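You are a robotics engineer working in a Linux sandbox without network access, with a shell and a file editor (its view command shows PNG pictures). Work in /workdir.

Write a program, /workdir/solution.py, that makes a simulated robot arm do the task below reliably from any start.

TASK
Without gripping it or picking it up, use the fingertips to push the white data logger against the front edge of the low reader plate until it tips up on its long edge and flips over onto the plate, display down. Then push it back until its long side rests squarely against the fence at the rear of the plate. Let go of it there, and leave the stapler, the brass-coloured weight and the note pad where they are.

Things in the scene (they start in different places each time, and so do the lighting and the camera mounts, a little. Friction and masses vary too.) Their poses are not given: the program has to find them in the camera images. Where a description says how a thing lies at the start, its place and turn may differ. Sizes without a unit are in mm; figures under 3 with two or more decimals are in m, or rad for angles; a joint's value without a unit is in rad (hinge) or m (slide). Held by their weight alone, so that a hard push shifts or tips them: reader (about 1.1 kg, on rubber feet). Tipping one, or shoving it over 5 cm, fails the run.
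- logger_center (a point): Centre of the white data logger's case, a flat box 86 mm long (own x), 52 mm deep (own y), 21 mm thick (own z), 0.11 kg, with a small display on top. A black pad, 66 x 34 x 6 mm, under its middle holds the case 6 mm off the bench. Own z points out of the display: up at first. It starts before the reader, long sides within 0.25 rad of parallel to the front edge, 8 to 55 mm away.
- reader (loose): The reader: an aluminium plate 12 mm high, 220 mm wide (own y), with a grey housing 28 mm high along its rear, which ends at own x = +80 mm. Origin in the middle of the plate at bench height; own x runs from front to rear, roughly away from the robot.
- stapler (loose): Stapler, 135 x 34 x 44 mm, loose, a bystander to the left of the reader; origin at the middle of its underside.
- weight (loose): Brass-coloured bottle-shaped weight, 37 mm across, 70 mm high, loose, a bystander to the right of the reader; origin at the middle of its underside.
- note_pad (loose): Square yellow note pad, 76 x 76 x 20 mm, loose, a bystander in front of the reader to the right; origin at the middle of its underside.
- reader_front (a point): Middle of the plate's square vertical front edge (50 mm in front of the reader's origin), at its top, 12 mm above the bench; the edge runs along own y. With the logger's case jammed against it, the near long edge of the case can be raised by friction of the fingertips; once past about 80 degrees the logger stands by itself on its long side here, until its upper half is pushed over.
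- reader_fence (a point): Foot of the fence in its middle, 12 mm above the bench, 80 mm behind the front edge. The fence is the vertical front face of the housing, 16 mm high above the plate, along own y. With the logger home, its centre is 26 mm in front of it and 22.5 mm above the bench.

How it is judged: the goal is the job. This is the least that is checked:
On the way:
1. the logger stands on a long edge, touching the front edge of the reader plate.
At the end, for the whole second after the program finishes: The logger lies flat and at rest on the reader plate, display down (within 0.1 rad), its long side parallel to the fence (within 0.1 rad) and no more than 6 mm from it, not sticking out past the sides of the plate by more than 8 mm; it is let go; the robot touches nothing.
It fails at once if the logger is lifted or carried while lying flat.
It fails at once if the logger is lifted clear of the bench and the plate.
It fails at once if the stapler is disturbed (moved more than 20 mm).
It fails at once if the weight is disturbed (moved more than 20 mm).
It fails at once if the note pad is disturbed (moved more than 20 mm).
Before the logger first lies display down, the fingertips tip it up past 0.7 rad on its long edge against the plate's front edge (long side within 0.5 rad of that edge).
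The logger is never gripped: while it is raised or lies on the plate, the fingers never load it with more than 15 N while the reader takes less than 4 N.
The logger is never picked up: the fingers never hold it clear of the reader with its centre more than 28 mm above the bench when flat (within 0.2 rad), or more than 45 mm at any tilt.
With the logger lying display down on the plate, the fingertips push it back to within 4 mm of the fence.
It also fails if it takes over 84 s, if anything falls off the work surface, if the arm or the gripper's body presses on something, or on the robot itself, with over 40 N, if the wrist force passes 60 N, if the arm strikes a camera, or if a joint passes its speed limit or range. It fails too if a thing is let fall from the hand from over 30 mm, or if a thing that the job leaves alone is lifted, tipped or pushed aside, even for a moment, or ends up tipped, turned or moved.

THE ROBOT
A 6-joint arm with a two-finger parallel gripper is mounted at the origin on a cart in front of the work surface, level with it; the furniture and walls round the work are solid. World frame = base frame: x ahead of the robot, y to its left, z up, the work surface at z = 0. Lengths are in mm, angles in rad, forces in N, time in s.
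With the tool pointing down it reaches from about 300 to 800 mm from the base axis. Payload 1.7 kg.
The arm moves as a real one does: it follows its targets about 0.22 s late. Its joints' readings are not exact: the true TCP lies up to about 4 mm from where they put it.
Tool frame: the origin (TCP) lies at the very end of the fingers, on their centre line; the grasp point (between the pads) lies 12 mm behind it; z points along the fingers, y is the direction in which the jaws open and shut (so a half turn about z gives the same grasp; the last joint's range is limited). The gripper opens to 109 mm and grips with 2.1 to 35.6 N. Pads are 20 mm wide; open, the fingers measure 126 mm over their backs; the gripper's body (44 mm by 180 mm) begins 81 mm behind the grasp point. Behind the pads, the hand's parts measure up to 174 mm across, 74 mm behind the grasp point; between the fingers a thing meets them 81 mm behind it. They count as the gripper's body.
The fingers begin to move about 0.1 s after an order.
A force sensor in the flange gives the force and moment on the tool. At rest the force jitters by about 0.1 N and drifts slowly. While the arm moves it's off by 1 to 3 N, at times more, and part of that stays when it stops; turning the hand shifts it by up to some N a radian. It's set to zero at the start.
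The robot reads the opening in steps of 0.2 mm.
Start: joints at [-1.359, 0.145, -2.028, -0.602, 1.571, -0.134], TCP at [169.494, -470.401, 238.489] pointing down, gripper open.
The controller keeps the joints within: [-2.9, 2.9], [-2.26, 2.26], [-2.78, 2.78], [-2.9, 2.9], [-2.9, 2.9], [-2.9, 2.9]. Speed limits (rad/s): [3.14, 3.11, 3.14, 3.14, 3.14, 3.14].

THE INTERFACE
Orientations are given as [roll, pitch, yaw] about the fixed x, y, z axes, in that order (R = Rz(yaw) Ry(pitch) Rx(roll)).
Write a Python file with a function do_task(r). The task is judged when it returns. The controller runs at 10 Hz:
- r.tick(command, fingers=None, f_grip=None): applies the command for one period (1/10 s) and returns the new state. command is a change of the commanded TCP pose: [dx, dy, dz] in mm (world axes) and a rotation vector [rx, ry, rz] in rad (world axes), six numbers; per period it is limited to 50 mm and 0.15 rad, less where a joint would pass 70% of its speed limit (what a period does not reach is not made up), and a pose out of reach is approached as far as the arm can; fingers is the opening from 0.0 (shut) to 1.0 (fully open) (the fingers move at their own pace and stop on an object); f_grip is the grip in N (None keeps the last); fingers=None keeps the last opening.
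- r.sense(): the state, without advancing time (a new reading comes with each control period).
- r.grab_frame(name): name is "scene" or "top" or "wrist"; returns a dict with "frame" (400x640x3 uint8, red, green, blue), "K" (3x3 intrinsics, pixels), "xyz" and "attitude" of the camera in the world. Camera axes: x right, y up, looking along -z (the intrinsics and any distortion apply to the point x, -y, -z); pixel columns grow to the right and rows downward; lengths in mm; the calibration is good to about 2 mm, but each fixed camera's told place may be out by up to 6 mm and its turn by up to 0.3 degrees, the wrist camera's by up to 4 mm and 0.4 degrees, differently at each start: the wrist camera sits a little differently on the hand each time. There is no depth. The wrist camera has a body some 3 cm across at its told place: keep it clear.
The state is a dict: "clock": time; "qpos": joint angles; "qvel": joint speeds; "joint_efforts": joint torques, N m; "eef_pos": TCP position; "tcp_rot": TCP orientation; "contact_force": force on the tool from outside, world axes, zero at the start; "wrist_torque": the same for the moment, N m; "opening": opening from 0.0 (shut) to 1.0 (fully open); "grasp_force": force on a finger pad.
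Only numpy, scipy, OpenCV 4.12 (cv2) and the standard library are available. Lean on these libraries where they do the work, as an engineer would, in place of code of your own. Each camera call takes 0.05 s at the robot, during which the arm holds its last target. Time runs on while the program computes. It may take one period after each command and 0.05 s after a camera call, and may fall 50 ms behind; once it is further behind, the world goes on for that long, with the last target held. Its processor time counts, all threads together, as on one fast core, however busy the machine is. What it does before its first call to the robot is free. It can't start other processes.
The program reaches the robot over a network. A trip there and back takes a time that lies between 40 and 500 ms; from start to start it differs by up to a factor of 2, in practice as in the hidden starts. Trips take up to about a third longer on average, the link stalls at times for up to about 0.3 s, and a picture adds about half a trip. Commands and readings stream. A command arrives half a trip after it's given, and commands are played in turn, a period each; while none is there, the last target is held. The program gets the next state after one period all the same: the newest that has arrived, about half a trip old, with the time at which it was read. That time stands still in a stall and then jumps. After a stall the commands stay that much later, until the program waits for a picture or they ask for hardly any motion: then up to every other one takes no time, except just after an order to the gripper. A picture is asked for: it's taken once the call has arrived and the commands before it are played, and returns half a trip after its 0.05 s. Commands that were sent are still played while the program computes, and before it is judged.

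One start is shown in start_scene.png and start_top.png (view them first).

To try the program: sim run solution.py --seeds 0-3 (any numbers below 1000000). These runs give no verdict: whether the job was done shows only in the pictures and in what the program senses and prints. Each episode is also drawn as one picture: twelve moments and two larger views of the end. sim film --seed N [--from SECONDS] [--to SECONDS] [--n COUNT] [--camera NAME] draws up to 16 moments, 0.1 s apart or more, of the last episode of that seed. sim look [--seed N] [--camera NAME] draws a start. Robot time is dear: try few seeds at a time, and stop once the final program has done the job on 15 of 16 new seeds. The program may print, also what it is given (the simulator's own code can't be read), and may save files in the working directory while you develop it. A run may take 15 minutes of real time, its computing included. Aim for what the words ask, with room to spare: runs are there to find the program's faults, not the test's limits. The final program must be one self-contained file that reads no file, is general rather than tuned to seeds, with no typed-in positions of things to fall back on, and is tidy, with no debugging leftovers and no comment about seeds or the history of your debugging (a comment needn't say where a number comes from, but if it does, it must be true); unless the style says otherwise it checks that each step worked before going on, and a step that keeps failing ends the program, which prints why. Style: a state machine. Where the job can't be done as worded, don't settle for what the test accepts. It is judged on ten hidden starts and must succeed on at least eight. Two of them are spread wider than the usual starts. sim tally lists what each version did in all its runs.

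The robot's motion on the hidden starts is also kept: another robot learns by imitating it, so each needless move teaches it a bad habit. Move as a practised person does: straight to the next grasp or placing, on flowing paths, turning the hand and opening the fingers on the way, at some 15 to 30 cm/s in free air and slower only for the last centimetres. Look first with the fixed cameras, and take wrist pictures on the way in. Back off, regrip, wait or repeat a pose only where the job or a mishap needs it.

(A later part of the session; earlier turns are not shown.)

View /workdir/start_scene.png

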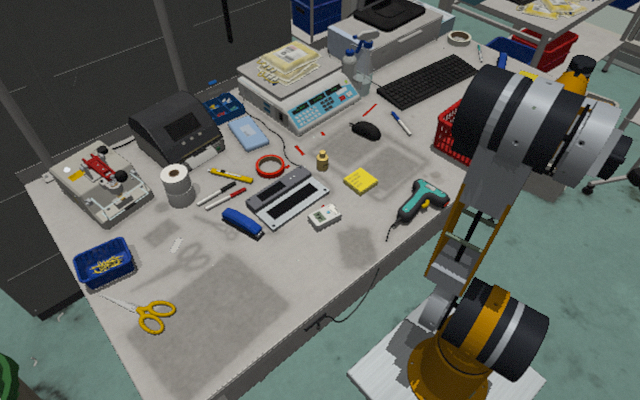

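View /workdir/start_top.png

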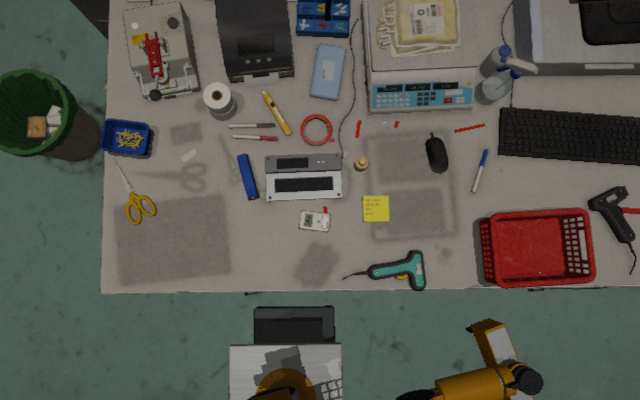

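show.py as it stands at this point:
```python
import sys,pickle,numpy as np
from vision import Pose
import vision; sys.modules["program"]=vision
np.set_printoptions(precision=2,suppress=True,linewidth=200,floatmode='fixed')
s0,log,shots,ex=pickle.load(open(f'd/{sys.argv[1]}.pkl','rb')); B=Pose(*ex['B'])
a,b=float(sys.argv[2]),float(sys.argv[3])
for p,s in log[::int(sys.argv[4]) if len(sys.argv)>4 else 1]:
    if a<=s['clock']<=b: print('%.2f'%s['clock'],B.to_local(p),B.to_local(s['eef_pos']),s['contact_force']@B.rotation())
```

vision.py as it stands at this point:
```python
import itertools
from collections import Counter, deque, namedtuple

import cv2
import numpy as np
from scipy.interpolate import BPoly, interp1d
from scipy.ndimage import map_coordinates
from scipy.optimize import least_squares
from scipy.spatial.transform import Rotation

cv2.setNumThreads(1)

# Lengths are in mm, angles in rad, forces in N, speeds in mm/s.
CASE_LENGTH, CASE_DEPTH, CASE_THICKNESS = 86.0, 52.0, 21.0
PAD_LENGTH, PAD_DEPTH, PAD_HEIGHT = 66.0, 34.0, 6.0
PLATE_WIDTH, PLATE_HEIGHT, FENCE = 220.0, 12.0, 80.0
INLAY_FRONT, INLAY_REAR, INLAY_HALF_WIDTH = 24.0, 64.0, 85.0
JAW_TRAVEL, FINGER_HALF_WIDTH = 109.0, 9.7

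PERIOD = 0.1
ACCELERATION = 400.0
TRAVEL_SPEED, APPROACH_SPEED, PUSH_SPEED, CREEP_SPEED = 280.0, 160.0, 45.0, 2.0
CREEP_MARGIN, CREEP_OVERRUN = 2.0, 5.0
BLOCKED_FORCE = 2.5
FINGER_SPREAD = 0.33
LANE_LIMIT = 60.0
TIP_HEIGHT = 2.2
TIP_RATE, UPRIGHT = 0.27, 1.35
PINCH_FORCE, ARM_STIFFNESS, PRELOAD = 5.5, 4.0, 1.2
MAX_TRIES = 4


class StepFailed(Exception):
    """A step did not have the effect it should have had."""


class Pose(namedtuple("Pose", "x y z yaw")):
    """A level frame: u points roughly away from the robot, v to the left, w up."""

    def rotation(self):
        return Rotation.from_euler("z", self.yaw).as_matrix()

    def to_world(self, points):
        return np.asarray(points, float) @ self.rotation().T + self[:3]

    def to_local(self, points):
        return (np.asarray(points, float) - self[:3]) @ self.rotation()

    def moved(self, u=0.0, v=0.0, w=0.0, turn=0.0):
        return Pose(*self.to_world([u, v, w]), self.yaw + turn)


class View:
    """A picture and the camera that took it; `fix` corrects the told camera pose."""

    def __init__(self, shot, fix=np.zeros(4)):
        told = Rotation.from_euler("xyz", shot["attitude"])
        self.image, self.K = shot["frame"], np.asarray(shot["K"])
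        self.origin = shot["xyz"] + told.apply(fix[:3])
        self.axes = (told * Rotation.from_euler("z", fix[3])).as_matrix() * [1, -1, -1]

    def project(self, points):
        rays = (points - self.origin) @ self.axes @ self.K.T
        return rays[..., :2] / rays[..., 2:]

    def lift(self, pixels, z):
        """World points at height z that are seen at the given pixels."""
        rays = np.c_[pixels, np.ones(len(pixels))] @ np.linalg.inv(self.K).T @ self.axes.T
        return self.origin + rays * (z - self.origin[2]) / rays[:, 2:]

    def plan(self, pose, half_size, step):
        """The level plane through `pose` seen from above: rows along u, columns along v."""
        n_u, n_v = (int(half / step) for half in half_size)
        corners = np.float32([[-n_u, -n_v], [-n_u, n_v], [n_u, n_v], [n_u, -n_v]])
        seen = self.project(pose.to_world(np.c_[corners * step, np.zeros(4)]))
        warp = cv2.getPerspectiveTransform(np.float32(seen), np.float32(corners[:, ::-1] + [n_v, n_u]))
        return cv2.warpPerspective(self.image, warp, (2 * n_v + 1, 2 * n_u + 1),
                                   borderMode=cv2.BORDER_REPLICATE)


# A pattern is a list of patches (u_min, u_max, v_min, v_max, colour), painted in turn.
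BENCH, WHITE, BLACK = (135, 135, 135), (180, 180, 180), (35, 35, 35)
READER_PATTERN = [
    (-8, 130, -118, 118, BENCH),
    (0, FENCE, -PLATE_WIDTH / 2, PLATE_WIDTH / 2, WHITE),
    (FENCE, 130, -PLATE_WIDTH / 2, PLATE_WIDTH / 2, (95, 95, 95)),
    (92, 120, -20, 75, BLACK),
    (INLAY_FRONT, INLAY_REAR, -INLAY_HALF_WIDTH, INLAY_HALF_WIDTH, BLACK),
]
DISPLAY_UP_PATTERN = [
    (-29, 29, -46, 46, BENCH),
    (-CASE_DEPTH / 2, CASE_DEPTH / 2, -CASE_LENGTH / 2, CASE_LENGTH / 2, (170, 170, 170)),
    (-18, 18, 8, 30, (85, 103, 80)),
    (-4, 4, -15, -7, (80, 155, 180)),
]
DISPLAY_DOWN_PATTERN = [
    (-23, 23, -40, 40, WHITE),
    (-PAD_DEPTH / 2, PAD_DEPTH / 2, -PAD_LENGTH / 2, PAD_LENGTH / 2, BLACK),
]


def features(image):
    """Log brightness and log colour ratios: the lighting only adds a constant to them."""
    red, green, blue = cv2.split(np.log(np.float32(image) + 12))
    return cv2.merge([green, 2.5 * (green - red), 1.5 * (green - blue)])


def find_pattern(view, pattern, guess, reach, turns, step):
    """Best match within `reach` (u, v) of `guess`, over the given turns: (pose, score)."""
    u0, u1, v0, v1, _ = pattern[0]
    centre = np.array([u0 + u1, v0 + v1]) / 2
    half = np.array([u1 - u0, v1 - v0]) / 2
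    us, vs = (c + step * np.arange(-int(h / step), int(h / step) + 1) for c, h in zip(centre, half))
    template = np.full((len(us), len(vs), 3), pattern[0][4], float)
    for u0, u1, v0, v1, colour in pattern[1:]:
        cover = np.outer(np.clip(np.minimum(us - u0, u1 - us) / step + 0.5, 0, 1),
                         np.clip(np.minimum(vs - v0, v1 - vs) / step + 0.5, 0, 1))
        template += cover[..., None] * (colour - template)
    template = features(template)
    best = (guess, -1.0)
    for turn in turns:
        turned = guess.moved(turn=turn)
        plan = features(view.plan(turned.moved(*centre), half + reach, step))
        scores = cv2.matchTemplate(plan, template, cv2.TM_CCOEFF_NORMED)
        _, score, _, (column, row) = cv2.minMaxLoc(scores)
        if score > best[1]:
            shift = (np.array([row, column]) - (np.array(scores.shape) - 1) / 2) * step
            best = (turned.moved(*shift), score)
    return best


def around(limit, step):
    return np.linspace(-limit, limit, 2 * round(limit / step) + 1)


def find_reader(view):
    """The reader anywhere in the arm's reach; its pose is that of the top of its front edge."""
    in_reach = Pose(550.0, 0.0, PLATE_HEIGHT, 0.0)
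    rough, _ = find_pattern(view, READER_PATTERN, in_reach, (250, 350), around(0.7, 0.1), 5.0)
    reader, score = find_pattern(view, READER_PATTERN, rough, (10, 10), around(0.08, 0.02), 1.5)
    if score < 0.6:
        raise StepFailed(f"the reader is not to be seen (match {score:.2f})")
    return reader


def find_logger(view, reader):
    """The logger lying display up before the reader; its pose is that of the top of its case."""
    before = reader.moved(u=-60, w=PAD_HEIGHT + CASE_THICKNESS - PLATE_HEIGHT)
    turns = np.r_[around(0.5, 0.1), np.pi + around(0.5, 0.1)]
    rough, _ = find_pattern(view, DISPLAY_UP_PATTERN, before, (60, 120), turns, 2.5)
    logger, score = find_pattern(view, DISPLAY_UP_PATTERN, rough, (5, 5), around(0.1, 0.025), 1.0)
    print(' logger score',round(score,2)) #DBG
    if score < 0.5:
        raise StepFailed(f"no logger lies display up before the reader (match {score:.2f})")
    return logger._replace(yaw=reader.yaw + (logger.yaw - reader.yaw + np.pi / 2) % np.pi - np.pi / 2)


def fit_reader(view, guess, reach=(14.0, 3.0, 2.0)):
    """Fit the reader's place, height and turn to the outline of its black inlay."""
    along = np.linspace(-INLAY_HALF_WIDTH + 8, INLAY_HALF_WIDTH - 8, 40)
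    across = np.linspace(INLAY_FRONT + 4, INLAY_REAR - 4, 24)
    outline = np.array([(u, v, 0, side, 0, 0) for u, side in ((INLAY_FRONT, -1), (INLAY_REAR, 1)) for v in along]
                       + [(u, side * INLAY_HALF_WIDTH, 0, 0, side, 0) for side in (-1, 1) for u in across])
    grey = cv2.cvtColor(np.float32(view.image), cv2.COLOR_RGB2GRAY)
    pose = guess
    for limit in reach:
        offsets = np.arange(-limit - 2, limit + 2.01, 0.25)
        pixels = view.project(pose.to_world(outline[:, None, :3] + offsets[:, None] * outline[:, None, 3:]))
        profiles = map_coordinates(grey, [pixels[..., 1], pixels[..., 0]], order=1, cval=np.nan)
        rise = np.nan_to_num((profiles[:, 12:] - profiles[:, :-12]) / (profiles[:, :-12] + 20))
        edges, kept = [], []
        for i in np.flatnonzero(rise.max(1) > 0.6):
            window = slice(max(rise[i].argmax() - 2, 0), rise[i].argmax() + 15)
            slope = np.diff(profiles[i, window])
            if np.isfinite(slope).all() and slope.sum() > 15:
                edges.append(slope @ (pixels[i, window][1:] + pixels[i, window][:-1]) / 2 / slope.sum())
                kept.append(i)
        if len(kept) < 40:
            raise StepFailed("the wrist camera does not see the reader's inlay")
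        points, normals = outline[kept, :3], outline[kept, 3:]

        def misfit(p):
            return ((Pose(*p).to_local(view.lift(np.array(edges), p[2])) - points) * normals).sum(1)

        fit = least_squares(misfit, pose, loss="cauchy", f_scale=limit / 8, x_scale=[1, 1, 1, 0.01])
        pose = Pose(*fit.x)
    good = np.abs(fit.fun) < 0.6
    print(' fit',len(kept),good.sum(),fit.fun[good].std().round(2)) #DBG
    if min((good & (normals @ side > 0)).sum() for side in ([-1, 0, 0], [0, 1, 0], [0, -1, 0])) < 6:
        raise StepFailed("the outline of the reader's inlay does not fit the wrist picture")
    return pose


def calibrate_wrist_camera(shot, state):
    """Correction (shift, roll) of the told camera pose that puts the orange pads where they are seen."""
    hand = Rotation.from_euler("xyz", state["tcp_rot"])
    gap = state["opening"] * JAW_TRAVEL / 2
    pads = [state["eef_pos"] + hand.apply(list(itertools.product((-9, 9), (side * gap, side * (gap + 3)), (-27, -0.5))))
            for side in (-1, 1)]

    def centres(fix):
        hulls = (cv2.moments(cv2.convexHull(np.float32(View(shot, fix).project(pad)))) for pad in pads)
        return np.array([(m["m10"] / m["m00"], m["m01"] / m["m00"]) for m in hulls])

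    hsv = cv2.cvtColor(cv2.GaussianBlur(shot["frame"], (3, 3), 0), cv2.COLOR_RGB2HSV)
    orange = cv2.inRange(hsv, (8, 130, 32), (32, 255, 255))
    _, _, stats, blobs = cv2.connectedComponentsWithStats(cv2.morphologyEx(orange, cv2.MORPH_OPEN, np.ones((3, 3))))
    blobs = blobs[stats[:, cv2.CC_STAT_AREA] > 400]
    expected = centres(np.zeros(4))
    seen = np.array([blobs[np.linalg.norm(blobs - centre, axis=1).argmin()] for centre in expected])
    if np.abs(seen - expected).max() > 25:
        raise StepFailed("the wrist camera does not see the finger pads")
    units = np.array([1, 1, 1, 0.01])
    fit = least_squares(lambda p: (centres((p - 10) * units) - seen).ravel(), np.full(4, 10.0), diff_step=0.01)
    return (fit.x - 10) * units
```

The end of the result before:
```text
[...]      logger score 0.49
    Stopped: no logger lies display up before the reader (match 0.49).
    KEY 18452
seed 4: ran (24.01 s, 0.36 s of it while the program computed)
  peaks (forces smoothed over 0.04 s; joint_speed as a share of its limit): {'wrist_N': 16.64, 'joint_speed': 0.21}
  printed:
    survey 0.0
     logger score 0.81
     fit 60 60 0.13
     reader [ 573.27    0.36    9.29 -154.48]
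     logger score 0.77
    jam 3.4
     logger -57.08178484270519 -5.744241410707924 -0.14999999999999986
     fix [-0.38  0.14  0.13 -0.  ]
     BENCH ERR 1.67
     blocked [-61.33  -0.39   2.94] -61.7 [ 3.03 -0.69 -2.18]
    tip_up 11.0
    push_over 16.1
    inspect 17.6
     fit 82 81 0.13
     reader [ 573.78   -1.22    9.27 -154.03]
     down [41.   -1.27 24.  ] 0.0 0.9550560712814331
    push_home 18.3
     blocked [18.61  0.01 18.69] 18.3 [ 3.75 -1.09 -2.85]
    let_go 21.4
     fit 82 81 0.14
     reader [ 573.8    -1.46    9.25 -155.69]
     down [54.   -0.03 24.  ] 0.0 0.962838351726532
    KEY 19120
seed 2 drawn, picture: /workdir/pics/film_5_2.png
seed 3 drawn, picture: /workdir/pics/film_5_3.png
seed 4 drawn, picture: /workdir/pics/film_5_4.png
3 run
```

```bash
cd /workdir; python3 show.py 3202 9 20 | awk 'NR%2==0'; cat > arc.py <<'E'
import sys,pickle,numpy as np
for k in sys.argv[1:]:
    s0,log,shots,ex=pickle.load(open(f'd/{k}.pkl','rb'))
    print(k); print(np.array(ex['arc']).round(1)[::2].T.tolist().__str__().replace('],','\n'))
E
python3 arc.py 19120; python3 show.py 19120 10.5 22; python3 -c "
import pickle,cv2,numpy as np
im=[]
for k in ('3202','18452','19120'):
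    s0,log,shots,ex=pickle.load(open(f'd/{k}.pkl','rb'))
    w=[f['frame'][...,::-1] for n,f,s,i in shots[2:]]; w+= [w[0]*0]*(3-len(w)); im.append(np.hstack(w))
cv2.imwrite('z.png',np.vstack(im))"
```

View /workdir/z.png

```text
9.14 [-79.08  -0.00   2.20] [-97.32   1.00   4.10] [-0.44 -0.45 -0.73]
9.35 [-70.71  -0.00   2.20] [-87.88   0.27   3.86] [-1.33  2.03  1.63]
9.54 [-65.11  -0.00   2.20] [-79.80  -0.21   3.40] [-2.07  0.65  0.48]
9.74 [-63.50   0.00   2.20] [-71.75  -0.40   3.15] [-1.05  1.39  0.26]
9.93 [-63.10   0.00   2.20] [-68.18  -0.42   1.98] [-10.03  -0.62   4.13]
10.14 [-62.70   0.00   2.20] [-65.55  -0.55   1.96] [-9.58 -0.24  4.21]
10.35 [-62.30   0.00   2.20] [-64.81  -0.54   1.96] [-9.98 -0.50  4.28]
10.53 [-61.90   0.00   2.20] [-64.39  -0.54   1.97] [-10.02  -0.84   4.41]
10.75 [-61.50   0.00   2.20] [-63.94  -0.55   1.96] [-9.40 -0.40  4.17]
10.94 [-61.10   0.00   2.20] [-63.54  -0.55   1.98] [-9.60 -0.95  4.36]
11.14 [-60.70   0.00   2.20] [-63.15  -0.57   1.96] [-9.35 -0.86  4.48]
11.35 [-60.30   0.00   2.20] [-62.71  -0.56   1.98] [-9.48 -0.85  5.15]
11.54 [-59.90   0.00   2.20] [-62.33  -0.55   1.98] [-9.78 -1.08  5.07]
11.75 [-59.50   0.00   2.20] [-61.93  -0.58   1.95] [-9.33 -0.86  4.98]
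11.93 [-59.10   0.00   2.20] [-61.56  -0.57   1.96] [-9.27 -0.60  5.24]
12.15 [-58.70   0.00   2.20] [-61.13  -0.57   1.97] [-9.26 -0.37  5.12]
12.34 [-58.30   0.00   2.20] [-60.72  -0.58   1.97] [-9.02 -0.83  4.73]
12.54 [-57.90   0.00   2.20] [-60.33  -0.58   1.97] [-9.34 -0.76  4.89]
12.73 [-57.50   0.00   2.20] [-59.94  -0.56   1.98] [-9.46 -1.12  4.77]
12.95 [-57.10   0.00   2.20] [-59.49  -0.59   1.98] [-9.39 -1.30  5.00]
13.14 [-56.70   0.00   2.20] [-59.13  -0.58   1.96] [-9.69 -1.03  4.90]
13.35 [-53.57   0.00   8.11] [-58.71  -0.61   1.96] [-9.90 -1.17  4.59]
13.53 [-44.17   0.00  25.84] [-58.40  -0.59   1.88] [-10.91  -0.22   6.20]
13.75 [-32.05   0.00  48.70] [-57.68  -1.14   3.31] [-5.34  0.24 -1.73]
13.95 [-25.78   0.00  60.52] [-48.76  -1.35  19.22] [-8.07 -0.83  0.84]
14.52 [-23.54  -0.18  60.81] [-25.78  -0.38  60.65] [-0.13  1.13 -0.81]
14.74 [-11.86  -1.66  51.26] [-24.83  -0.33  62.04] [-0.35  1.48 -0.61]
14.93 [ 9.51 -4.36 33.74] [-17.87  -0.63  62.22] [-0.96  1.47 -0.39]
15.14 [15.50 -5.00 17.53] [-3.07 -2.93 46.66] [-0.07  1.07  1.08]
15.32 [24.25 -5.56 16.39] [ 8.34 -5.16 29.09] [-0.64  1.58  1.18]
15.53 [31.11 -6.00 16.39] [19.01 -6.33 20.27] [-0.49  0.11  1.24]
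15.74 [32.82 -6.11 16.39] [26.27 -6.12 17.55] [-0.68  1.24 -0.00]
15.93 [33.22 -6.13 16.39] [31.31 -6.40 17.60] [-0.76  1.54  0.48]
16.13 [33.62 -6.16 16.39] [32.79 -6.53 17.35] [-0.91  1.07  0.30]
16.34 [34.02 -6.18 16.39] [33.40 -6.55 17.28] [-0.46  0.70  0.21]
16.53 [34.42 -6.21 16.39] [33.84 -6.60 17.25] [-0.10  1.16  0.06]
16.73 [34.82 -6.23 16.39] [34.23 -6.60 17.22] [-0.15  0.88 -0.05]
16.94 [35.22 -6.26 16.39] [34.66 -6.64 17.23] [-0.56  0.74  0.18]
17.13 [35.62 -6.28 16.39] [34.94 -6.68 17.23] [-0.44  0.66 -0.57]
17.34 [36.02 -6.31 16.39] [35.25 -6.68 17.24] [-0.77  1.02 -0.15]
17.54 [36.42 -6.34 16.39] [35.61 -6.71 17.22] [-0.48  0.97 -0.71]
17.74 [36.82 -6.36 16.39] [36.03 -6.73 17.25] [-0.29  0.68 -0.41]
17.92 [37.21 -6.39 16.39] [36.36 -6.76 17.21] [-0.75  0.56 -0.22]
18.14 [37.61 -6.41 16.39] [36.82 -6.81 17.22] [-0.55  1.06  0.16]
18.33 [38.01 -6.44 16.39] [37.18 -6.81 17.21] [-0.59  1.59  0.30]
18.54 [38.41 -6.46 16.39] [37.62 -6.83 17.23] [-0.84  1.29  0.30]
18.74 [38.81 -6.49 16.39] [37.99 -6.86 17.19] [-0.64  1.73  0.26]
18.93 [39.21 -6.51 16.39] [38.40 -6.89 17.22] [-0.58  1.51  0.38]
19.14 [39.61 -6.54 16.39] [38.80 -6.90 17.21] [-1.01  1.53 -0.14]
19.34 [37.93 -6.43 16.79] [39.20 -6.93 17.21] [-0.48  1.52 -0.02]
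19.54 [25.67 -5.65 22.08] [39.60 -6.97 17.20] [-0.67  1.98 -0.39]
19.74 [19.65 -5.26 40.36] [39.56 -6.99 17.14] [-0.33  1.68  0.29]
19.94 [13.55 -4.87 61.01] [29.14 -8.77 17.24] [ 0.50  2.10 -1.13]
19120
[[11.0, 11.2, 11.4, 11.6, 11.8, 12.0, 12.2, 12.4, 12.6, 12.8, 13.0, 13.2, 13.4, 13.6, 13.8, 14.0, 14.2, 14.4, 14.6, 14.8, 15.0, 15.2, 15.4, 15.6, 15.8, 16.0
 [0.8, 0.7, 0.2, 2.0, 6.0, 9.3, 12.3, 15.7, 19.0, 22.2, 26.0, 28.8, 31.5, 34.2, 37.2, 40.6, 43.9, 47.8, 51.7, 54.6, 57.6, 60.1, 63.2, 66.4, 69.5, 72.2
 [2.8, 6.7, 2.6, 0.5, 6.4, 6.4, 6.3, 6.5, 4.2, 0.6, -1.3, 0.4, 3.7, 6.5, 7.9, 8.9, 8.4, 7.3, 3.9, 0.6, -1.3, -2.0, -1.8, -2.2, -1.8, -2.7
 [1.5, 4.6, 7.7, 10.8, 13.9, 17.0, 20.1, 23.2, 26.3, 29.4, 32.5, 35.6, 38.7, 41.8, 44.9, 48.0, 51.1, 54.1, 57.2, 60.3, 63.4, 66.5, 69.6, 72.7, 75.8, 78.9
 [1.2, 1.2, 1.2, 1.2, 1.2, 1.1, 1.1, 1.0, 1.1, 1.5, 1.9, 2.3, 2.3, 2.1, 1.9, 1.7, 1.5, 1.3, 1.5, 1.9, 2.3, 2.7, 3.1, 3.5, 3.9, 4.0]]
10.53 [-61.50   0.00   2.20] [-62.04  -0.39   3.02] [ 0.40 -0.49  2.11]
10.62 [-61.30   0.00   2.20] [-61.85  -0.39   3.02] [ 0.32 -0.21  1.95]
10.72 [-61.10   0.00   2.20] [-61.63  -0.40   3.02] [ 0.18 -0.47  1.64]
10.82 [-60.90   0.00   2.20] [-61.44  -0.40   3.01] [ 0.45 -0.54  1.47]
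10.92 [-60.70   0.00   2.20] [-61.34  -0.39   2.98] [-0.79  0.23  2.87]
11.02 [-60.50   0.00   2.20] [-61.33  -0.39   2.94] [-3.18 -0.04  5.33]
11.12 [-60.27   0.00   3.71] [-61.31  -0.39   2.89] [-5.61 -0.16  7.70]
11.22 [-60.38  -0.00   5.09] [-61.31  -0.37   2.84] [-7.14 -0.40  9.51]
11.32 [-60.44  -0.00   6.47] [-61.35  -0.37   2.64] [-3.61  0.28  4.94]
11.42 [-60.47  -0.00   7.85] [-61.41  -0.38   2.34] [0.15 0.50 1.80]
11.51 [-60.46  -0.00   9.23] [-61.55  -0.40   2.31] [2.94 0.19 0.05]
11.62 [-60.41   0.00  10.61] [-61.34  -0.38   4.07] [-1.44 -0.28 -1.35]
11.72 [-60.33  -0.00  11.99] [-61.19  -0.39   5.99] [-4.81 -0.50 -1.16]
11.82 [-60.12   0.00  13.35] [-60.75  -0.36   7.70] [-5.84 -0.62 -0.69]
11.92 [-60.06   0.00  14.73] [-60.51  -0.36   9.05] [-5.63 -0.67 -0.42]
12.03 [-59.95   0.00  16.12] [-60.44  -0.35  10.58] [-5.38 -0.61 -0.71]
12.12 [-59.76   0.00  17.49] [-60.35  -0.36  11.85] [-5.35 -0.44 -0.79]
12.22 [-59.50   0.00  18.85] [-60.21  -0.36  13.27] [-5.79  0.05 -0.27]
12.32 [-59.19   0.00  20.20] [-60.05  -0.37  14.70] [-5.99 -0.53  0.65]
12.43 [-58.89  -0.00  21.55] [-59.80  -0.34  16.29] [-5.68 -0.41  0.01]
12.53 [-58.56  -0.00  22.90] [-59.61  -0.34  17.72] [-3.97 -0.72  0.17]
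12.62 [-58.12   0.00  24.21] [-59.36  -0.36  19.19] [-3.21 -0.48  0.84]
12.72 [-57.56  -0.00  25.48] [-59.17  -0.34  20.51] [-1.37 -0.89  0.35]
12.82 [-56.91  -0.00  26.71] [-58.89  -0.33  22.07] [ 1.07 -0.62 -0.28]
12.93 [-56.21   0.00  27.91] [-58.63  -0.34  23.84] [ 1.81 -0.65 -0.30]
13.03 [-55.47   0.00  29.09] [-58.01  -0.42  25.40] [ 1.51 -0.32 -0.21]
13.12 [-54.71  -0.00  30.24] [-57.49  -0.46  26.57] [0.57 0.17 0.16]
13.21 [-53.92  -0.00  31.36] [-56.98  -0.45  27.64] [-0.35  0.85  1.03]
13.32 [-53.12   0.00  32.47] [-56.36  -0.43  28.86] [-2.16  0.57  2.48]
13.41 [-52.40  -0.00  33.61] [-55.84  -0.42  29.83] [-3.53 -0.02  2.33]
13.53 [-51.73  -0.00  34.79] [-55.22  -0.40  31.02] [-5.19 -0.79  2.96]
13.62 [-51.06  -0.00  35.96] [-54.68  -0.39  31.96] [-5.98 -0.61  3.77]
13.71 [-50.38   0.00  37.14] [-54.13  -0.40  32.95] [-6.64 -0.38  4.17]
13.82 [-49.67   0.00  38.30] [-53.36  -0.40  34.30] [-6.54 -1.18  4.70]
13.92 [-48.90   0.00  39.43] [-52.66  -0.42  35.47] [-6.63 -0.98  5.46]
14.03 [-48.11  -0.00  40.54] [-51.76  -0.40  36.89] [-7.18 -1.56  6.48]
14.11 [-47.34  -0.00  41.68] [-51.03  -0.39  37.97] [-6.51 -1.32  5.64]
14.21 [-46.52   0.00  42.78] [-50.08  -0.41  39.29] [-6.24 -1.19  6.35]
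14.32 [-45.64   0.00  43.84] [-48.95  -0.42  40.81] [-6.11 -1.51  5.99]
14.42 [-44.72   0.00  44.87] [-47.98  -0.50  42.02] [-4.35 -0.26  5.59]
14.53 [-43.74  -0.00  45.84] [-46.73  -0.52  43.45] [-3.02 -0.44  5.54]
14.62 [-42.70   0.00  46.73] [-45.60  -0.53  44.67] [-0.57 -0.10  3.64]
14.72 [-41.56   0.00  47.51] [-44.55  -0.57  45.68] [-0.42 -0.54  2.72]
14.82 [-40.36   0.00  48.21] [-43.71  -0.54  46.42] [ 1.30 -0.75  1.58]
14.93 [-39.15  -0.00  48.87] [-42.67  -0.54  47.30] [ 2.02 -0.80  1.17]
15.03 [-37.93  -0.00  49.49] [-41.63  -0.56  48.06] [ 1.99 -1.59  0.81]
15.12 [-36.69  -0.00  50.08] [-40.51  -0.53  48.76] [ 2.65 -0.95  0.36]
15.20 [-35.45   0.00  50.63] [-39.67  -0.55  49.24] [ 2.55 -0.89  0.67]
15.32 [-34.19  -0.00  51.15] [-38.29  -0.53  49.99] [ 2.75 -0.29  0.19]
15.41 [-32.93  -0.00  51.63] [-37.19  -0.52  50.54] [ 1.91 -0.37  0.96]
15.52 [-31.65   0.00  52.07] [-35.85  -0.52  51.17] [ 2.47 -0.82 -0.02]
15.62 [-30.38   0.00  52.47] [-34.63  -0.53  51.68] [ 2.54 -0.37  0.42]
15.72 [-29.09   0.00  52.84] [-33.27  -0.54  52.23] [ 2.69 -0.49  0.60]
15.82 [-27.80  -0.00  53.17] [-32.11  -0.52  52.66] [ 1.89 -0.50  0.42]
15.92 [-26.51  -0.00  53.47] [-30.80  -0.53  53.16] [ 3.04 -0.34  0.04]
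15.98 [-25.25  -0.00  53.82] [-29.91  -0.53  53.53] [ 2.29 -0.40 -0.72]
16.11 [-24.01   0.00  54.23] [-28.20  -0.45  54.23] [ 2.68 -0.41 -0.52]
16.23 [-22.38  -0.00  55.23] [-26.60  -0.47  54.91] [ 1.83 -0.07 -0.41]
16.32 [-20.71  -0.00  56.24] [-25.36  -0.45  55.45] [ 2.73 -1.49 -0.57]
16.42 [-19.05   0.00  57.24] [-24.04  -0.43  55.97] [ 2.30 -0.68  0.49]
16.51 [-17.34  -0.00  58.21] [-22.73  -0.44  56.49] [2.90 0.10 0.02]
16.62 [-15.56   0.00  59.10] [-21.15  -0.44  57.06] [ 3.44 -0.29 -0.62]
16.73 [-13.65   0.00  59.92] [-19.54  -0.45  57.65] [ 3.21 -0.55 -0.45]
16.82 [-11.59  -0.00  60.68] [-18.11  -0.42  58.20] [ 2.72 -0.77 -0.01]
16.93 [-9.33 -0.00 61.41] [-16.35  -0.39  58.90] [ 2.75 -0.57 -0.01]
17.02 [-6.84 -0.00 62.12] [-14.51  -0.40  59.69] [ 2.66 -0.07 -0.19]
17.12 [-4.06 -0.00 62.72] [-12.64  -0.38  60.55] [ 1.71 -0.52 -0.03]
17.23 [-0.95 -0.00 63.16] [-10.04  -0.39  61.87] [ 3.43 -1.02 -0.55]
17.32 [ 2.54 -0.00 63.40] [-7.58 -0.39 63.12] [2.38 0.10 0.48]
17.42 [ 6.47  0.00 63.64] [-4.53 -0.36 64.79] [ 3.25 -1.02 -0.22]
17.52 [10.77  0.00 63.89] [-0.98 -0.35 65.94] [ 2.46  0.64 -0.22]
17.62 [12.67  0.00 64.00] [ 1.80 -0.37 65.57] [ 3.13 -0.18  0.40]
17.72 [11.13  0.00 63.92] [ 5.19 -0.39 65.03] [3.21 0.01 0.32]
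17.82 [ 6.52 -0.00 63.67] [ 8.68 -0.41 64.79] [ 3.40 -0.24  0.54]
17.90 [-1.17  0.00 63.27] [10.65 -0.41 64.77] [ 2.99  0.15 -0.17]
18.02 [-11.16  -0.00  62.73] [10.98 -0.41 64.67] [ 3.05  0.06 -0.05]
18.11 [-18.85   0.00  62.33] [ 7.97 -0.50 62.66] [5.31 0.39 0.41]
18.23 [-23.46  -0.00  62.08] [-0.36 -0.72 60.81] [ 4.46  0.04 -0.39]
18.32 [-25.00   0.00  62.00] [-8.00 -0.93 61.71] [ 4.24 -0.52 -0.23]
18.73 [-24.02   0.14  60.52] [-23.86  -1.35  62.79] [ 3.30 -0.24 -0.05]
18.83 [-21.07   0.56  56.08] [-24.30  -1.36  62.73] [ 3.38 -0.07  0.59]
18.94 [-16.15   1.26  48.68] [-24.12  -1.04  62.97] [ 3.50 -0.91  0.56]
19.03 [-9.28  2.24 38.34] [-23.84  -0.56  62.57] [ 3.18 -0.97  0.89]
19.14 [-4.27  2.95 27.69] [-21.11   0.11  57.99] [ 3.56 -0.18  1.18]
19.24 [-3.39  3.00 19.45] [-16.20   0.82  50.63] [ 2.37 -0.16  0.73]
19.32 [ 0.55  3.00 16.47] [-12.15   1.39  43.52] [ 3.95 -0.67  0.93]
19.43 [ 4.81  3.00 16.31] [-7.74  2.06 32.48] [ 2.93 -0.94 -0.06]
19.53 [ 9.05  3.00 16.31] [-4.85  2.39 23.42] [ 2.77 -0.35  0.12]
19.63 [12.92  3.01 16.31] [-1.10  2.50 19.26] [ 2.94 -0.78  0.61]
19.73 [15.60  3.01 16.31] [ 4.36  2.69 19.15] [ 2.16 -0.80 -0.27]
19.84 [17.05  3.01 16.31] [ 9.34  2.86 19.39] [ 0.89 -0.81  2.04]
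19.93 [17.25  3.01 16.31] [12.17  2.97 18.74] [0.61 0.55 2.26]
20.04 [17.45  3.01 16.31] [14.90  3.03 18.15] [ 1.57 -0.85  1.00]
20.14 [17.65  3.01 16.31] [16.37  3.02 17.74] [0.88 0.39 1.88]
20.23 [17.85  3.01 16.31] [16.99  3.06 17.49] [ 0.91 -0.10  2.39]
20.32 [18.05  3.01 16.31] [17.32  3.07 17.40] [ 1.08 -0.67  2.21]
20.42 [18.25  3.01 16.31] [17.60  3.08 17.31] [ 0.87 -0.14  1.95]
20.52 [18.45  3.01 16.31] [17.85  3.08 17.26] [ 1.21 -0.02  2.03]
20.62 [18.65  3.01 16.31] [18.06  3.09 17.24] [ 1.11 -0.22  2.29]
20.73 [18.85  3.01 16.31] [18.26  3.08 17.18] [ 0.58 -0.48  2.32]
20.82 [19.05  3.01 16.31] [18.44  3.09 17.18] [ 0.90 -0.63  2.51]
20.94 [19.25  3.01 16.31] [18.66  3.09 17.16] [ 0.20 -0.69  2.40]
21.02 [19.45  3.01 16.31] [18.84  3.10 17.17] [ 0.17 -0.39  2.18]
21.14 [19.65  3.01 16.31] [19.10  3.12 17.20] [-0.53 -0.48  2.86]
21.23 [19.85  3.01 16.31] [19.25  3.13 17.17] [-0.33 -0.25  2.90]
21.32 [20.05  3.01 16.31] [19.32  3.04 17.05] [-0.59  0.69  2.89]
21.44 [20.25  3.01 16.31] [19.36  3.02 17.00] [-4.96  1.16  6.65]
21.53 [18.42  3.01 16.70] [19.38  3.01 16.99] [-7.22  1.05  8.56]
21.62 [12.91  3.01 17.88] [19.40  3.01 16.98] [-9.05  1.53 10.36]
21.74 [ 6.40  3.00 21.91] [19.37  3.01 16.95] [-9.46  1.57 11.06]
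21.83 [ 3.90  3.00 30.28] [19.04  2.87 16.68] [2.29 0.27 0.26]
21.93 [ 1.75  3.00 40.31] [14.66  2.50 15.12] [ 3.08 -0.38 -0.01]
```

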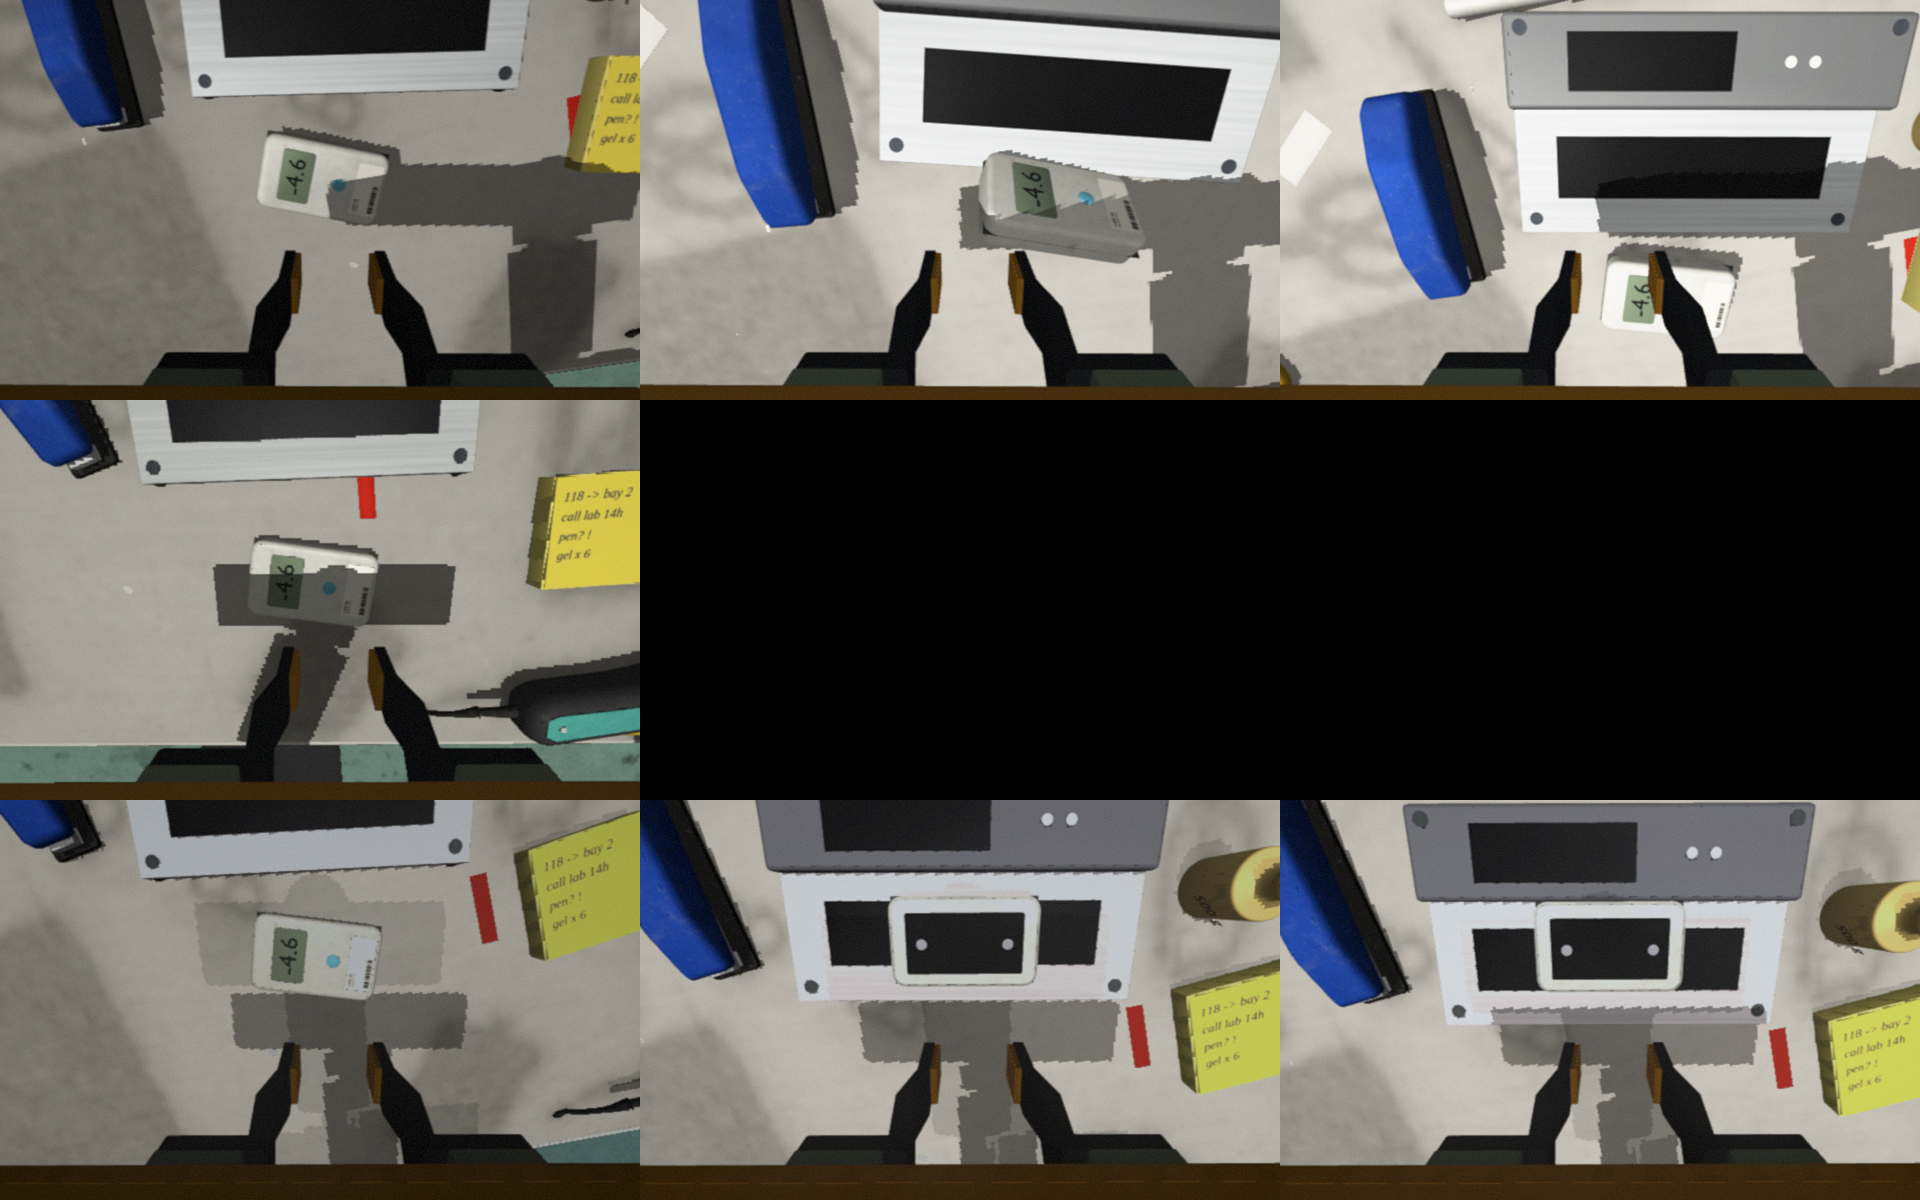

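```bash
cd /workdir; python3 - <<'E'
s=open('vision.py').read()
a=s.index('# A pattern is a list'); b=s.index('def calibrate_wrist_camera')
s=s[:a]+'''# Patches (u_min, u_max, v_min, v_max, colour) are painted in turn. The weights are those of
# brightness, green against red and green against blue; colours alone are not fooled by shadows.
Pattern = namedtuple("Pattern", "patches weights")
BENCH, WHITE, GREY, BLACK = (135, 135, 135), (180, 180, 180), (95, 95, 95), (35, 35, 35)
INLAY = (24.0, 64.0, -85.0, 85.0)
PAD = (-PAD_DEPTH / 2, PAD_DEPTH / 2, -PAD_LENGTH / 2, PAD_LENGTH / 2)
READER = Pattern([(-8, 130, -118, 118, BENCH), (0, FENCE, -110, 110, WHITE), (FENCE, 130, -110, 110, GREY),
                  (92, 120, -20, 75, BLACK), (*INLAY, BLACK)], (1, 2, 2))
DISPLAY_UP = Pattern([(-23, 23, -40, 40, WHITE), (-18, 18, 8, 30, (85, 103, 80)),
                      (-4, 4, -15, -7, (80, 155, 180))], (0.15, 1, 1))
DISPLAY_DOWN = Pattern([(-23, 23, -40, 40, WHITE), (*PAD, BLACK)], (1, 0, 0))


def features(image, weights):
    """Log brightness and log colour ratios: the lighting only adds a constant to them."""
    red, green, blue = cv2.split(np.log(np.float32(image) + 12))
    return cv2.merge([green, green - red, green - blue]) * np.float32(weights)


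def find_pattern(view, pattern, guess, reach, turns, step):
    """Best match within `reach` (u, v) of `guess`, over the given turns: (pose, score)."""
    bounds = np.reshape(pattern.patches[0][:4], (2, 2))
    centre, half = bounds.mean(1), np.ptp(bounds, axis=1) / 2
    us, vs = (c + step * np.arange(-int(h / step), int(h / step) + 1) for c, h in zip(centre, half))
    template = np.full((len(us), len(vs), 3), pattern.patches[0][4], float)
    for u0, u1, v0, v1, colour in pattern.patches[1:]:
        cover = np.outer(np.clip(np.minimum(us - u0, u1 - us) / step + 0.5, 0, 1),
                         np.clip(np.minimum(vs - v0, v1 - vs) / step + 0.5, 0, 1))
        template += cover[..., None] * (colour - template)
    template = features(template, pattern.weights)
    best = (guess, -1.0)
    for turn in turns:
        turned = guess.moved(turn=turn)
        plan = features(view.plan(turned.moved(*centre), half + reach, step), pattern.weights)
        scores = cv2.matchTemplate(plan, template, cv2.TM_CCOEFF_NORMED)
        _, score, _, (column, row) = cv2.minMaxLoc(scores)
        if score > best[1]:
            shift = (np.array([row, column]) - (np.array(scores.shape) - 1) / 2) * step
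            best = (turned.moved(*shift), score)
    return best


def around(limit, step):
    return np.linspace(-limit, limit, 2 * round(limit / step) + 1)


def fit_outline(view, guess, rectangle, reaches):
    """Fit place, height and turn to the outline of a black rectangle on a bright ground.

    Edges are looked for within each of `reaches` in turn. Returns the pose and, for the front,
    rear, right and left side, the share of its length that was found.
    """
    u0, u1, v0, v1 = rectangle
    count = 30
    along, across = np.linspace(v0 + 4, v1 - 4, count), np.linspace(u0 + 3, u1 - 3, count)
    points = np.array([(u, v, 0) for u in (u0, u1) for v in along] + [(u, v, 0) for v in (v0, v1) for u in across])
    normals = np.repeat([(-1, 0, 0), (1, 0, 0), (0, -1, 0), (0, 1, 0)], count, axis=0)
    grey = cv2.cvtColor(np.float32(view.image), cv2.COLOR_RGB2GRAY)
    pose, found = guess, np.zeros(len(points), bool)
    for reach in reaches:
        offsets = np.arange(-reach - 2, reach + 2.01, 0.25)
        pixels = view.project(pose.to_world(points[:, None] + offsets[:, None] * normals[:, None]))
        profiles = map_coordinates(grey, [pixels[..., 1], pixels[..., 0]], order=1, cval=np.nan)
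        rise = np.nan_to_num((profiles[:, 12:] - profiles[:, :-12]) / (profiles[:, :-12] + 20))
        edges, kept = [], []
        for i in np.flatnonzero(rise.max(1) > 0.45):
            window = slice(max(rise[i].argmax() - 2, 0), rise[i].argmax() + 15)
            slope = np.diff(profiles[i, window])
            if slope.sum() > 12:
                edges.append(slope @ (pixels[i, window][1:] + pixels[i, window][:-1]) / 2 / slope.sum())
                kept.append(i)
        if len(kept) < count:
            return guess, np.zeros(4)

        def misfit(p):
            return ((Pose(*p).to_local(view.lift(np.array(edges), p[2])) - points[kept]) * normals[kept]).sum(1)

        fit = least_squares(misfit, pose, loss="cauchy", f_scale=reach / 8, x_scale=[1, 1, 1, 0.01])
        pose = Pose(*fit.x)
    found[kept] = np.abs(fit.fun) < 1.0
    return pose, found.reshape(4, count).mean(1)


def find_reader(view):
    """The reader anywhere in the arm's reach; its pose is that of the top of its front edge."""
    in_reach = Pose(550.0, 0.0, PLATE_HEIGHT, 0.0)
    rough, _ = find_pattern(view, READER, in_reach, (250, 350), around(0.7, 0.1), 5.0)
    reader, score = find_pattern(view, READER, rough, (10, 10), around(0.08, 0.02), 1.5)
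    print(' reader score',round(score,2)) #DBG
    return reader if score > 0.6 else None


def refine_reader(view, guess):
    """The reader's exact pose, from a close view of its inlay."""
    reader, (front, _, right, left) = fit_outline(view, guess, INLAY, (16.0, 3.0, 2.0))
    print(' fit',np.round([front,right,left],2)) #DBG
    return reader if min(front, right, left) > 0.2 else None


def find_logger(view, reader):
    """The logger lying display up before the reader; its pose is that of the top of its case."""
    before = reader.moved(u=-60, w=PAD_HEIGHT + CASE_THICKNESS - PLATE_HEIGHT)
    turns = np.r_[around(0.6, 0.15), np.pi + around(0.6, 0.15)]
    rough, _ = find_pattern(view, DISPLAY_UP, before, (60, 120), turns, 2.0)
    logger, score = find_pattern(view, DISPLAY_UP, rough, (4, 4), around(0.15, 0.025), 1.0)
    print(' logger score',round(score,2)) #DBG
    skew = (logger.yaw - reader.yaw + np.pi / 2) % np.pi - np.pi / 2
    return logger._replace(yaw=reader.yaw + skew) if score > 0.5 else None


def find_flipped_logger(view, reader):
    """The logger lying flat, display down, on the plate; its pose is that of its pad."""
    on_plate = reader.moved(u=35, w=CASE_THICKNESS + PAD_HEIGHT / 2)
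    rough, _ = find_pattern(view, DISPLAY_DOWN, on_plate, (35, 90), around(0.4, 0.08), 1.5)
    logger, sides = fit_outline(view, rough, PAD, (4.0, 2.0))
    print(' pad',sides.round(2),reader.to_local(logger[:3]).round(1),round(logger.yaw-reader.yaw,3),round(_,2)) #DBG
    return logger._replace(z=on_plate.z) if sides.min() > 0.6 and abs(logger.z - on_plate.z) < 15 else None


'''+s[b:]
s=s.replace("INLAY_FRONT, INLAY_REAR, INLAY_HALF_WIDTH = 24.0, 64.0, 85.0\n","").replace("(-27, -0.5)","(-28.7, -2.2)")
open('vision.py','w').write(s)
E
cat > t2.py <<'E'
from vision import *
import pickle,time,sys,vision,glob
sys.modules['program']=vision
np.set_printoptions(precision=2,suppress=True)
for k in sys.argv[1:]:
    s0,log,shots,ex=pickle.load(open(f'd/{k}.pkl','rb')); print('==',k)
    v=View(shots[0][1]);rd=find_reader(v);lg=find_logger(v,rd);print(rd.to_local(lg[:3]),lg.yaw-rd.yaw)
    fix=calibrate_wrist_camera(shots[1][1],shots[1][2]);print(fix)
    for n,f,s,i in shots[2:]:
        v=View(f,fix); rd=refine_reader(v,rd); print('-',np.array(rd)); lg=find_logger(v,rd)
        if lg: print('  UP',rd.to_local(lg[:3]),lg.yaw-rd.yaw)
        print('  DOWN',find_flipped_logger(v,rd) is not None)
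E
python3 t2.py 16930 3202 18452 19120
cat > t3.py <<'E'
from vision import *
import pickle
fr,log=pickle.load(open('d/ex1.pkl','rb'));out=[]
for p in [f'pics/look_{i}.png' for i in range(2,11)]+['start_top.png']:
    f=dict(fr['top']); f['frame']=cv2.imread(p)[...,::-1].copy(); v=View(f); rd=find_reader(v); lg=find_logger(v,rd)
    print(p,np.round(rd,2),rd.to_local(lg[:3]).round(1),round(lg.yaw-rd.yaw,2)); out.append(v.plan(lg,(60,70),0.5)[::-1,::-1,::-1])
cv2.imwrite('z.png',np.vstack([np.hstack(out[:5]),np.hstack(out[5:])]))
E
python3 t3.py
```

View /workdir/z.png

```text
== 16930
 reader score 0.93
 logger score 0.91
[-64.97  -2.98  15.  ] -0.02499999999999991
[ 2.36  2.75 -1.23 -0.  ]
 fit [1. 1. 1.]
- [568.92  78.07  11.05   0.19]
 logger score 0.8
  UP [-64.  -2.  15.] -0.050000000000000044
 pad [1. 1. 0. 1.] [40.1 40.4 37.4] -0.0 0.82
  DOWN False
 fit [1.   0.83 0.83]
- [568.74  77.99  10.84   0.19]
 logger score 0.91
  UP [-30.   0.  15.] 0.0
 pad [0. 0. 0. 0.] [41. 39. 24.] 0.0 0.6
  DOWN False
 fit [0.43 1.   1.  ]
- [569.7   77.15  11.02   0.19]
 logger score 0.24
 pad [1. 1. 1. 1.] [35.9  0.9 25.6] 0.001 0.95
  DOWN True
== 3202
 reader score 0.94
 logger score 0.92
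[-58.69  22.05  15.  ] -0.2250000000000001
[-1.14  3.82  0.11  0.  ]
 fit [1.   0.77 0.87]
- [577.73  35.54  10.72  -0.15]
 logger score 0.84
  UP [-58.29  22.42  15.  ] -0.2250000000000001
 pad [0. 0. 0. 0.] [ 38.  -40.5  24. ] 0.0 0.64
  DOWN False
 fit [1. 1. 1.]
- [591.66  39.13  11.13  -0.21]
 logger score 0.74
  UP [-11.95  -1.    15.  ] 0.050000000000000044
 pad [1. 1. 1. 0.] [ 43.2 -30.6  29. ] -0.0 0.86
  DOWN False
 fit [1. 1. 1.]
- [591.06  38.39  11.02  -0.21]
 logger score 0.3
 pad [1. 1. 1. 0.] [ 49.9 -31.3  31. ] 0.0 0.83
  DOWN False
== 18452
 reader score 0.91
 logger score 0.91
[-71.18  -0.36  15.  ] -0.17500000000000004
[-0.46  1.2  -2.76 -0.  ]
 fit [1.   0.47 0.6 ]
- [522.01 -80.67  11.18   0.04]
 logger score 0.77
  UP [-69.38  -1.64  15.  ] -0.17500000000000004
 pad [0. 0. 0. 0.] [38. 42. 24.] 0.0 0.64
  DOWN False
== 19120
 reader score 0.94
 logger score 0.9
[-58.08  -7.37  15.  ] -0.1499999999999999
[-0.38 -0.35  1.76 -0.  ]
 fit [1.   0.3  0.53]
- [573.29   0.38  10.93  -0.15]
 logger score 0.89
  UP [-57.75  -5.37  15.  ] -0.17500000000000004
 pad [0. 0. 0. 0.] [36.5 42.  24. ] 0.0 0.64
  DOWN False
 fit [0.43 1.   1.  ]
- [573.81  -1.17  10.96  -0.15]
 logger score 0.35
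 pad [1. 1. 1. 1.] [40.7 -0.9 25.2] 0.004 0.95
  DOWN True
 fit [0.5 1.  1. ]
- [573.81  -1.43  10.97  -0.16]
 logger score 0.36
 pad [1. 1. 1. 1.] [54.1 -0.4 25.2] 0.002 0.96
  DOWN True
 reader score 0.93
 logger score 0.92
pics/look_2.png [5.9453e+02 1.0749e+02 1.2000e+01 2.0000e-01] [-65.  -4.  15.] -0.02
 reader score 0.92
 logger score 0.9
pics/look_3.png [ 5.9329e+02  5.0810e+01  1.2000e+01 -1.4000e-01] [-57.7  21.3  15. ] -0.23
 reader score 0.91
 logger score 0.91
pics/look_4.png [ 5.4229e+02 -7.1630e+01  1.2000e+01  6.0000e-02] [-69.2  -0.6  15. ] -0.18
 reader score 0.94
 logger score 0.9
pics/look_5.png [ 5.6117e+02  2.5570e+01  1.2000e+01 -1.4000e-01] [-58.9  -6.2  15. ] -0.15
 reader score 0.92
 logger score 0.83
pics/look_6.png [ 5.0524e+02  3.9730e+01  1.2000e+01 -6.0000e-02] [-68.1  -5.9  15. ] -0.25
 reader score 0.91
 logger score 0.92
pics/look_7.png [ 5.4053e+02 -4.4280e+01  1.2000e+01 -6.0000e-02] [-46.6  15.2  15. ] -0.1
 reader score 0.94
 logger score 0.92
pics/look_8.png [ 5.9104e+02  1.2352e+02  1.2000e+01 -1.0000e-01] [-66.8  31.3  15. ] 0.18
 reader score 0.91
 logger score 0.76
pics/look_9.png [5.2652e+02 6.9950e+01 1.2000e+01 1.4000e-01] [-50.  -6.  15.] -0.07
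 reader score 0.89
 logger score 0.9
pics/look_10.png [ 5.5733e+02 -3.7960e+01  1.2000e+01  1.0000e-01] [-53.4  36.4  15. ] 0.2
 reader score 0.93
 logger score 0.91
start_top.png [ 5.7506e+02 -2.1500e+01  1.2000e+01  4.0000e-02] [-63.3 -28.9  15. ] -0.18
```

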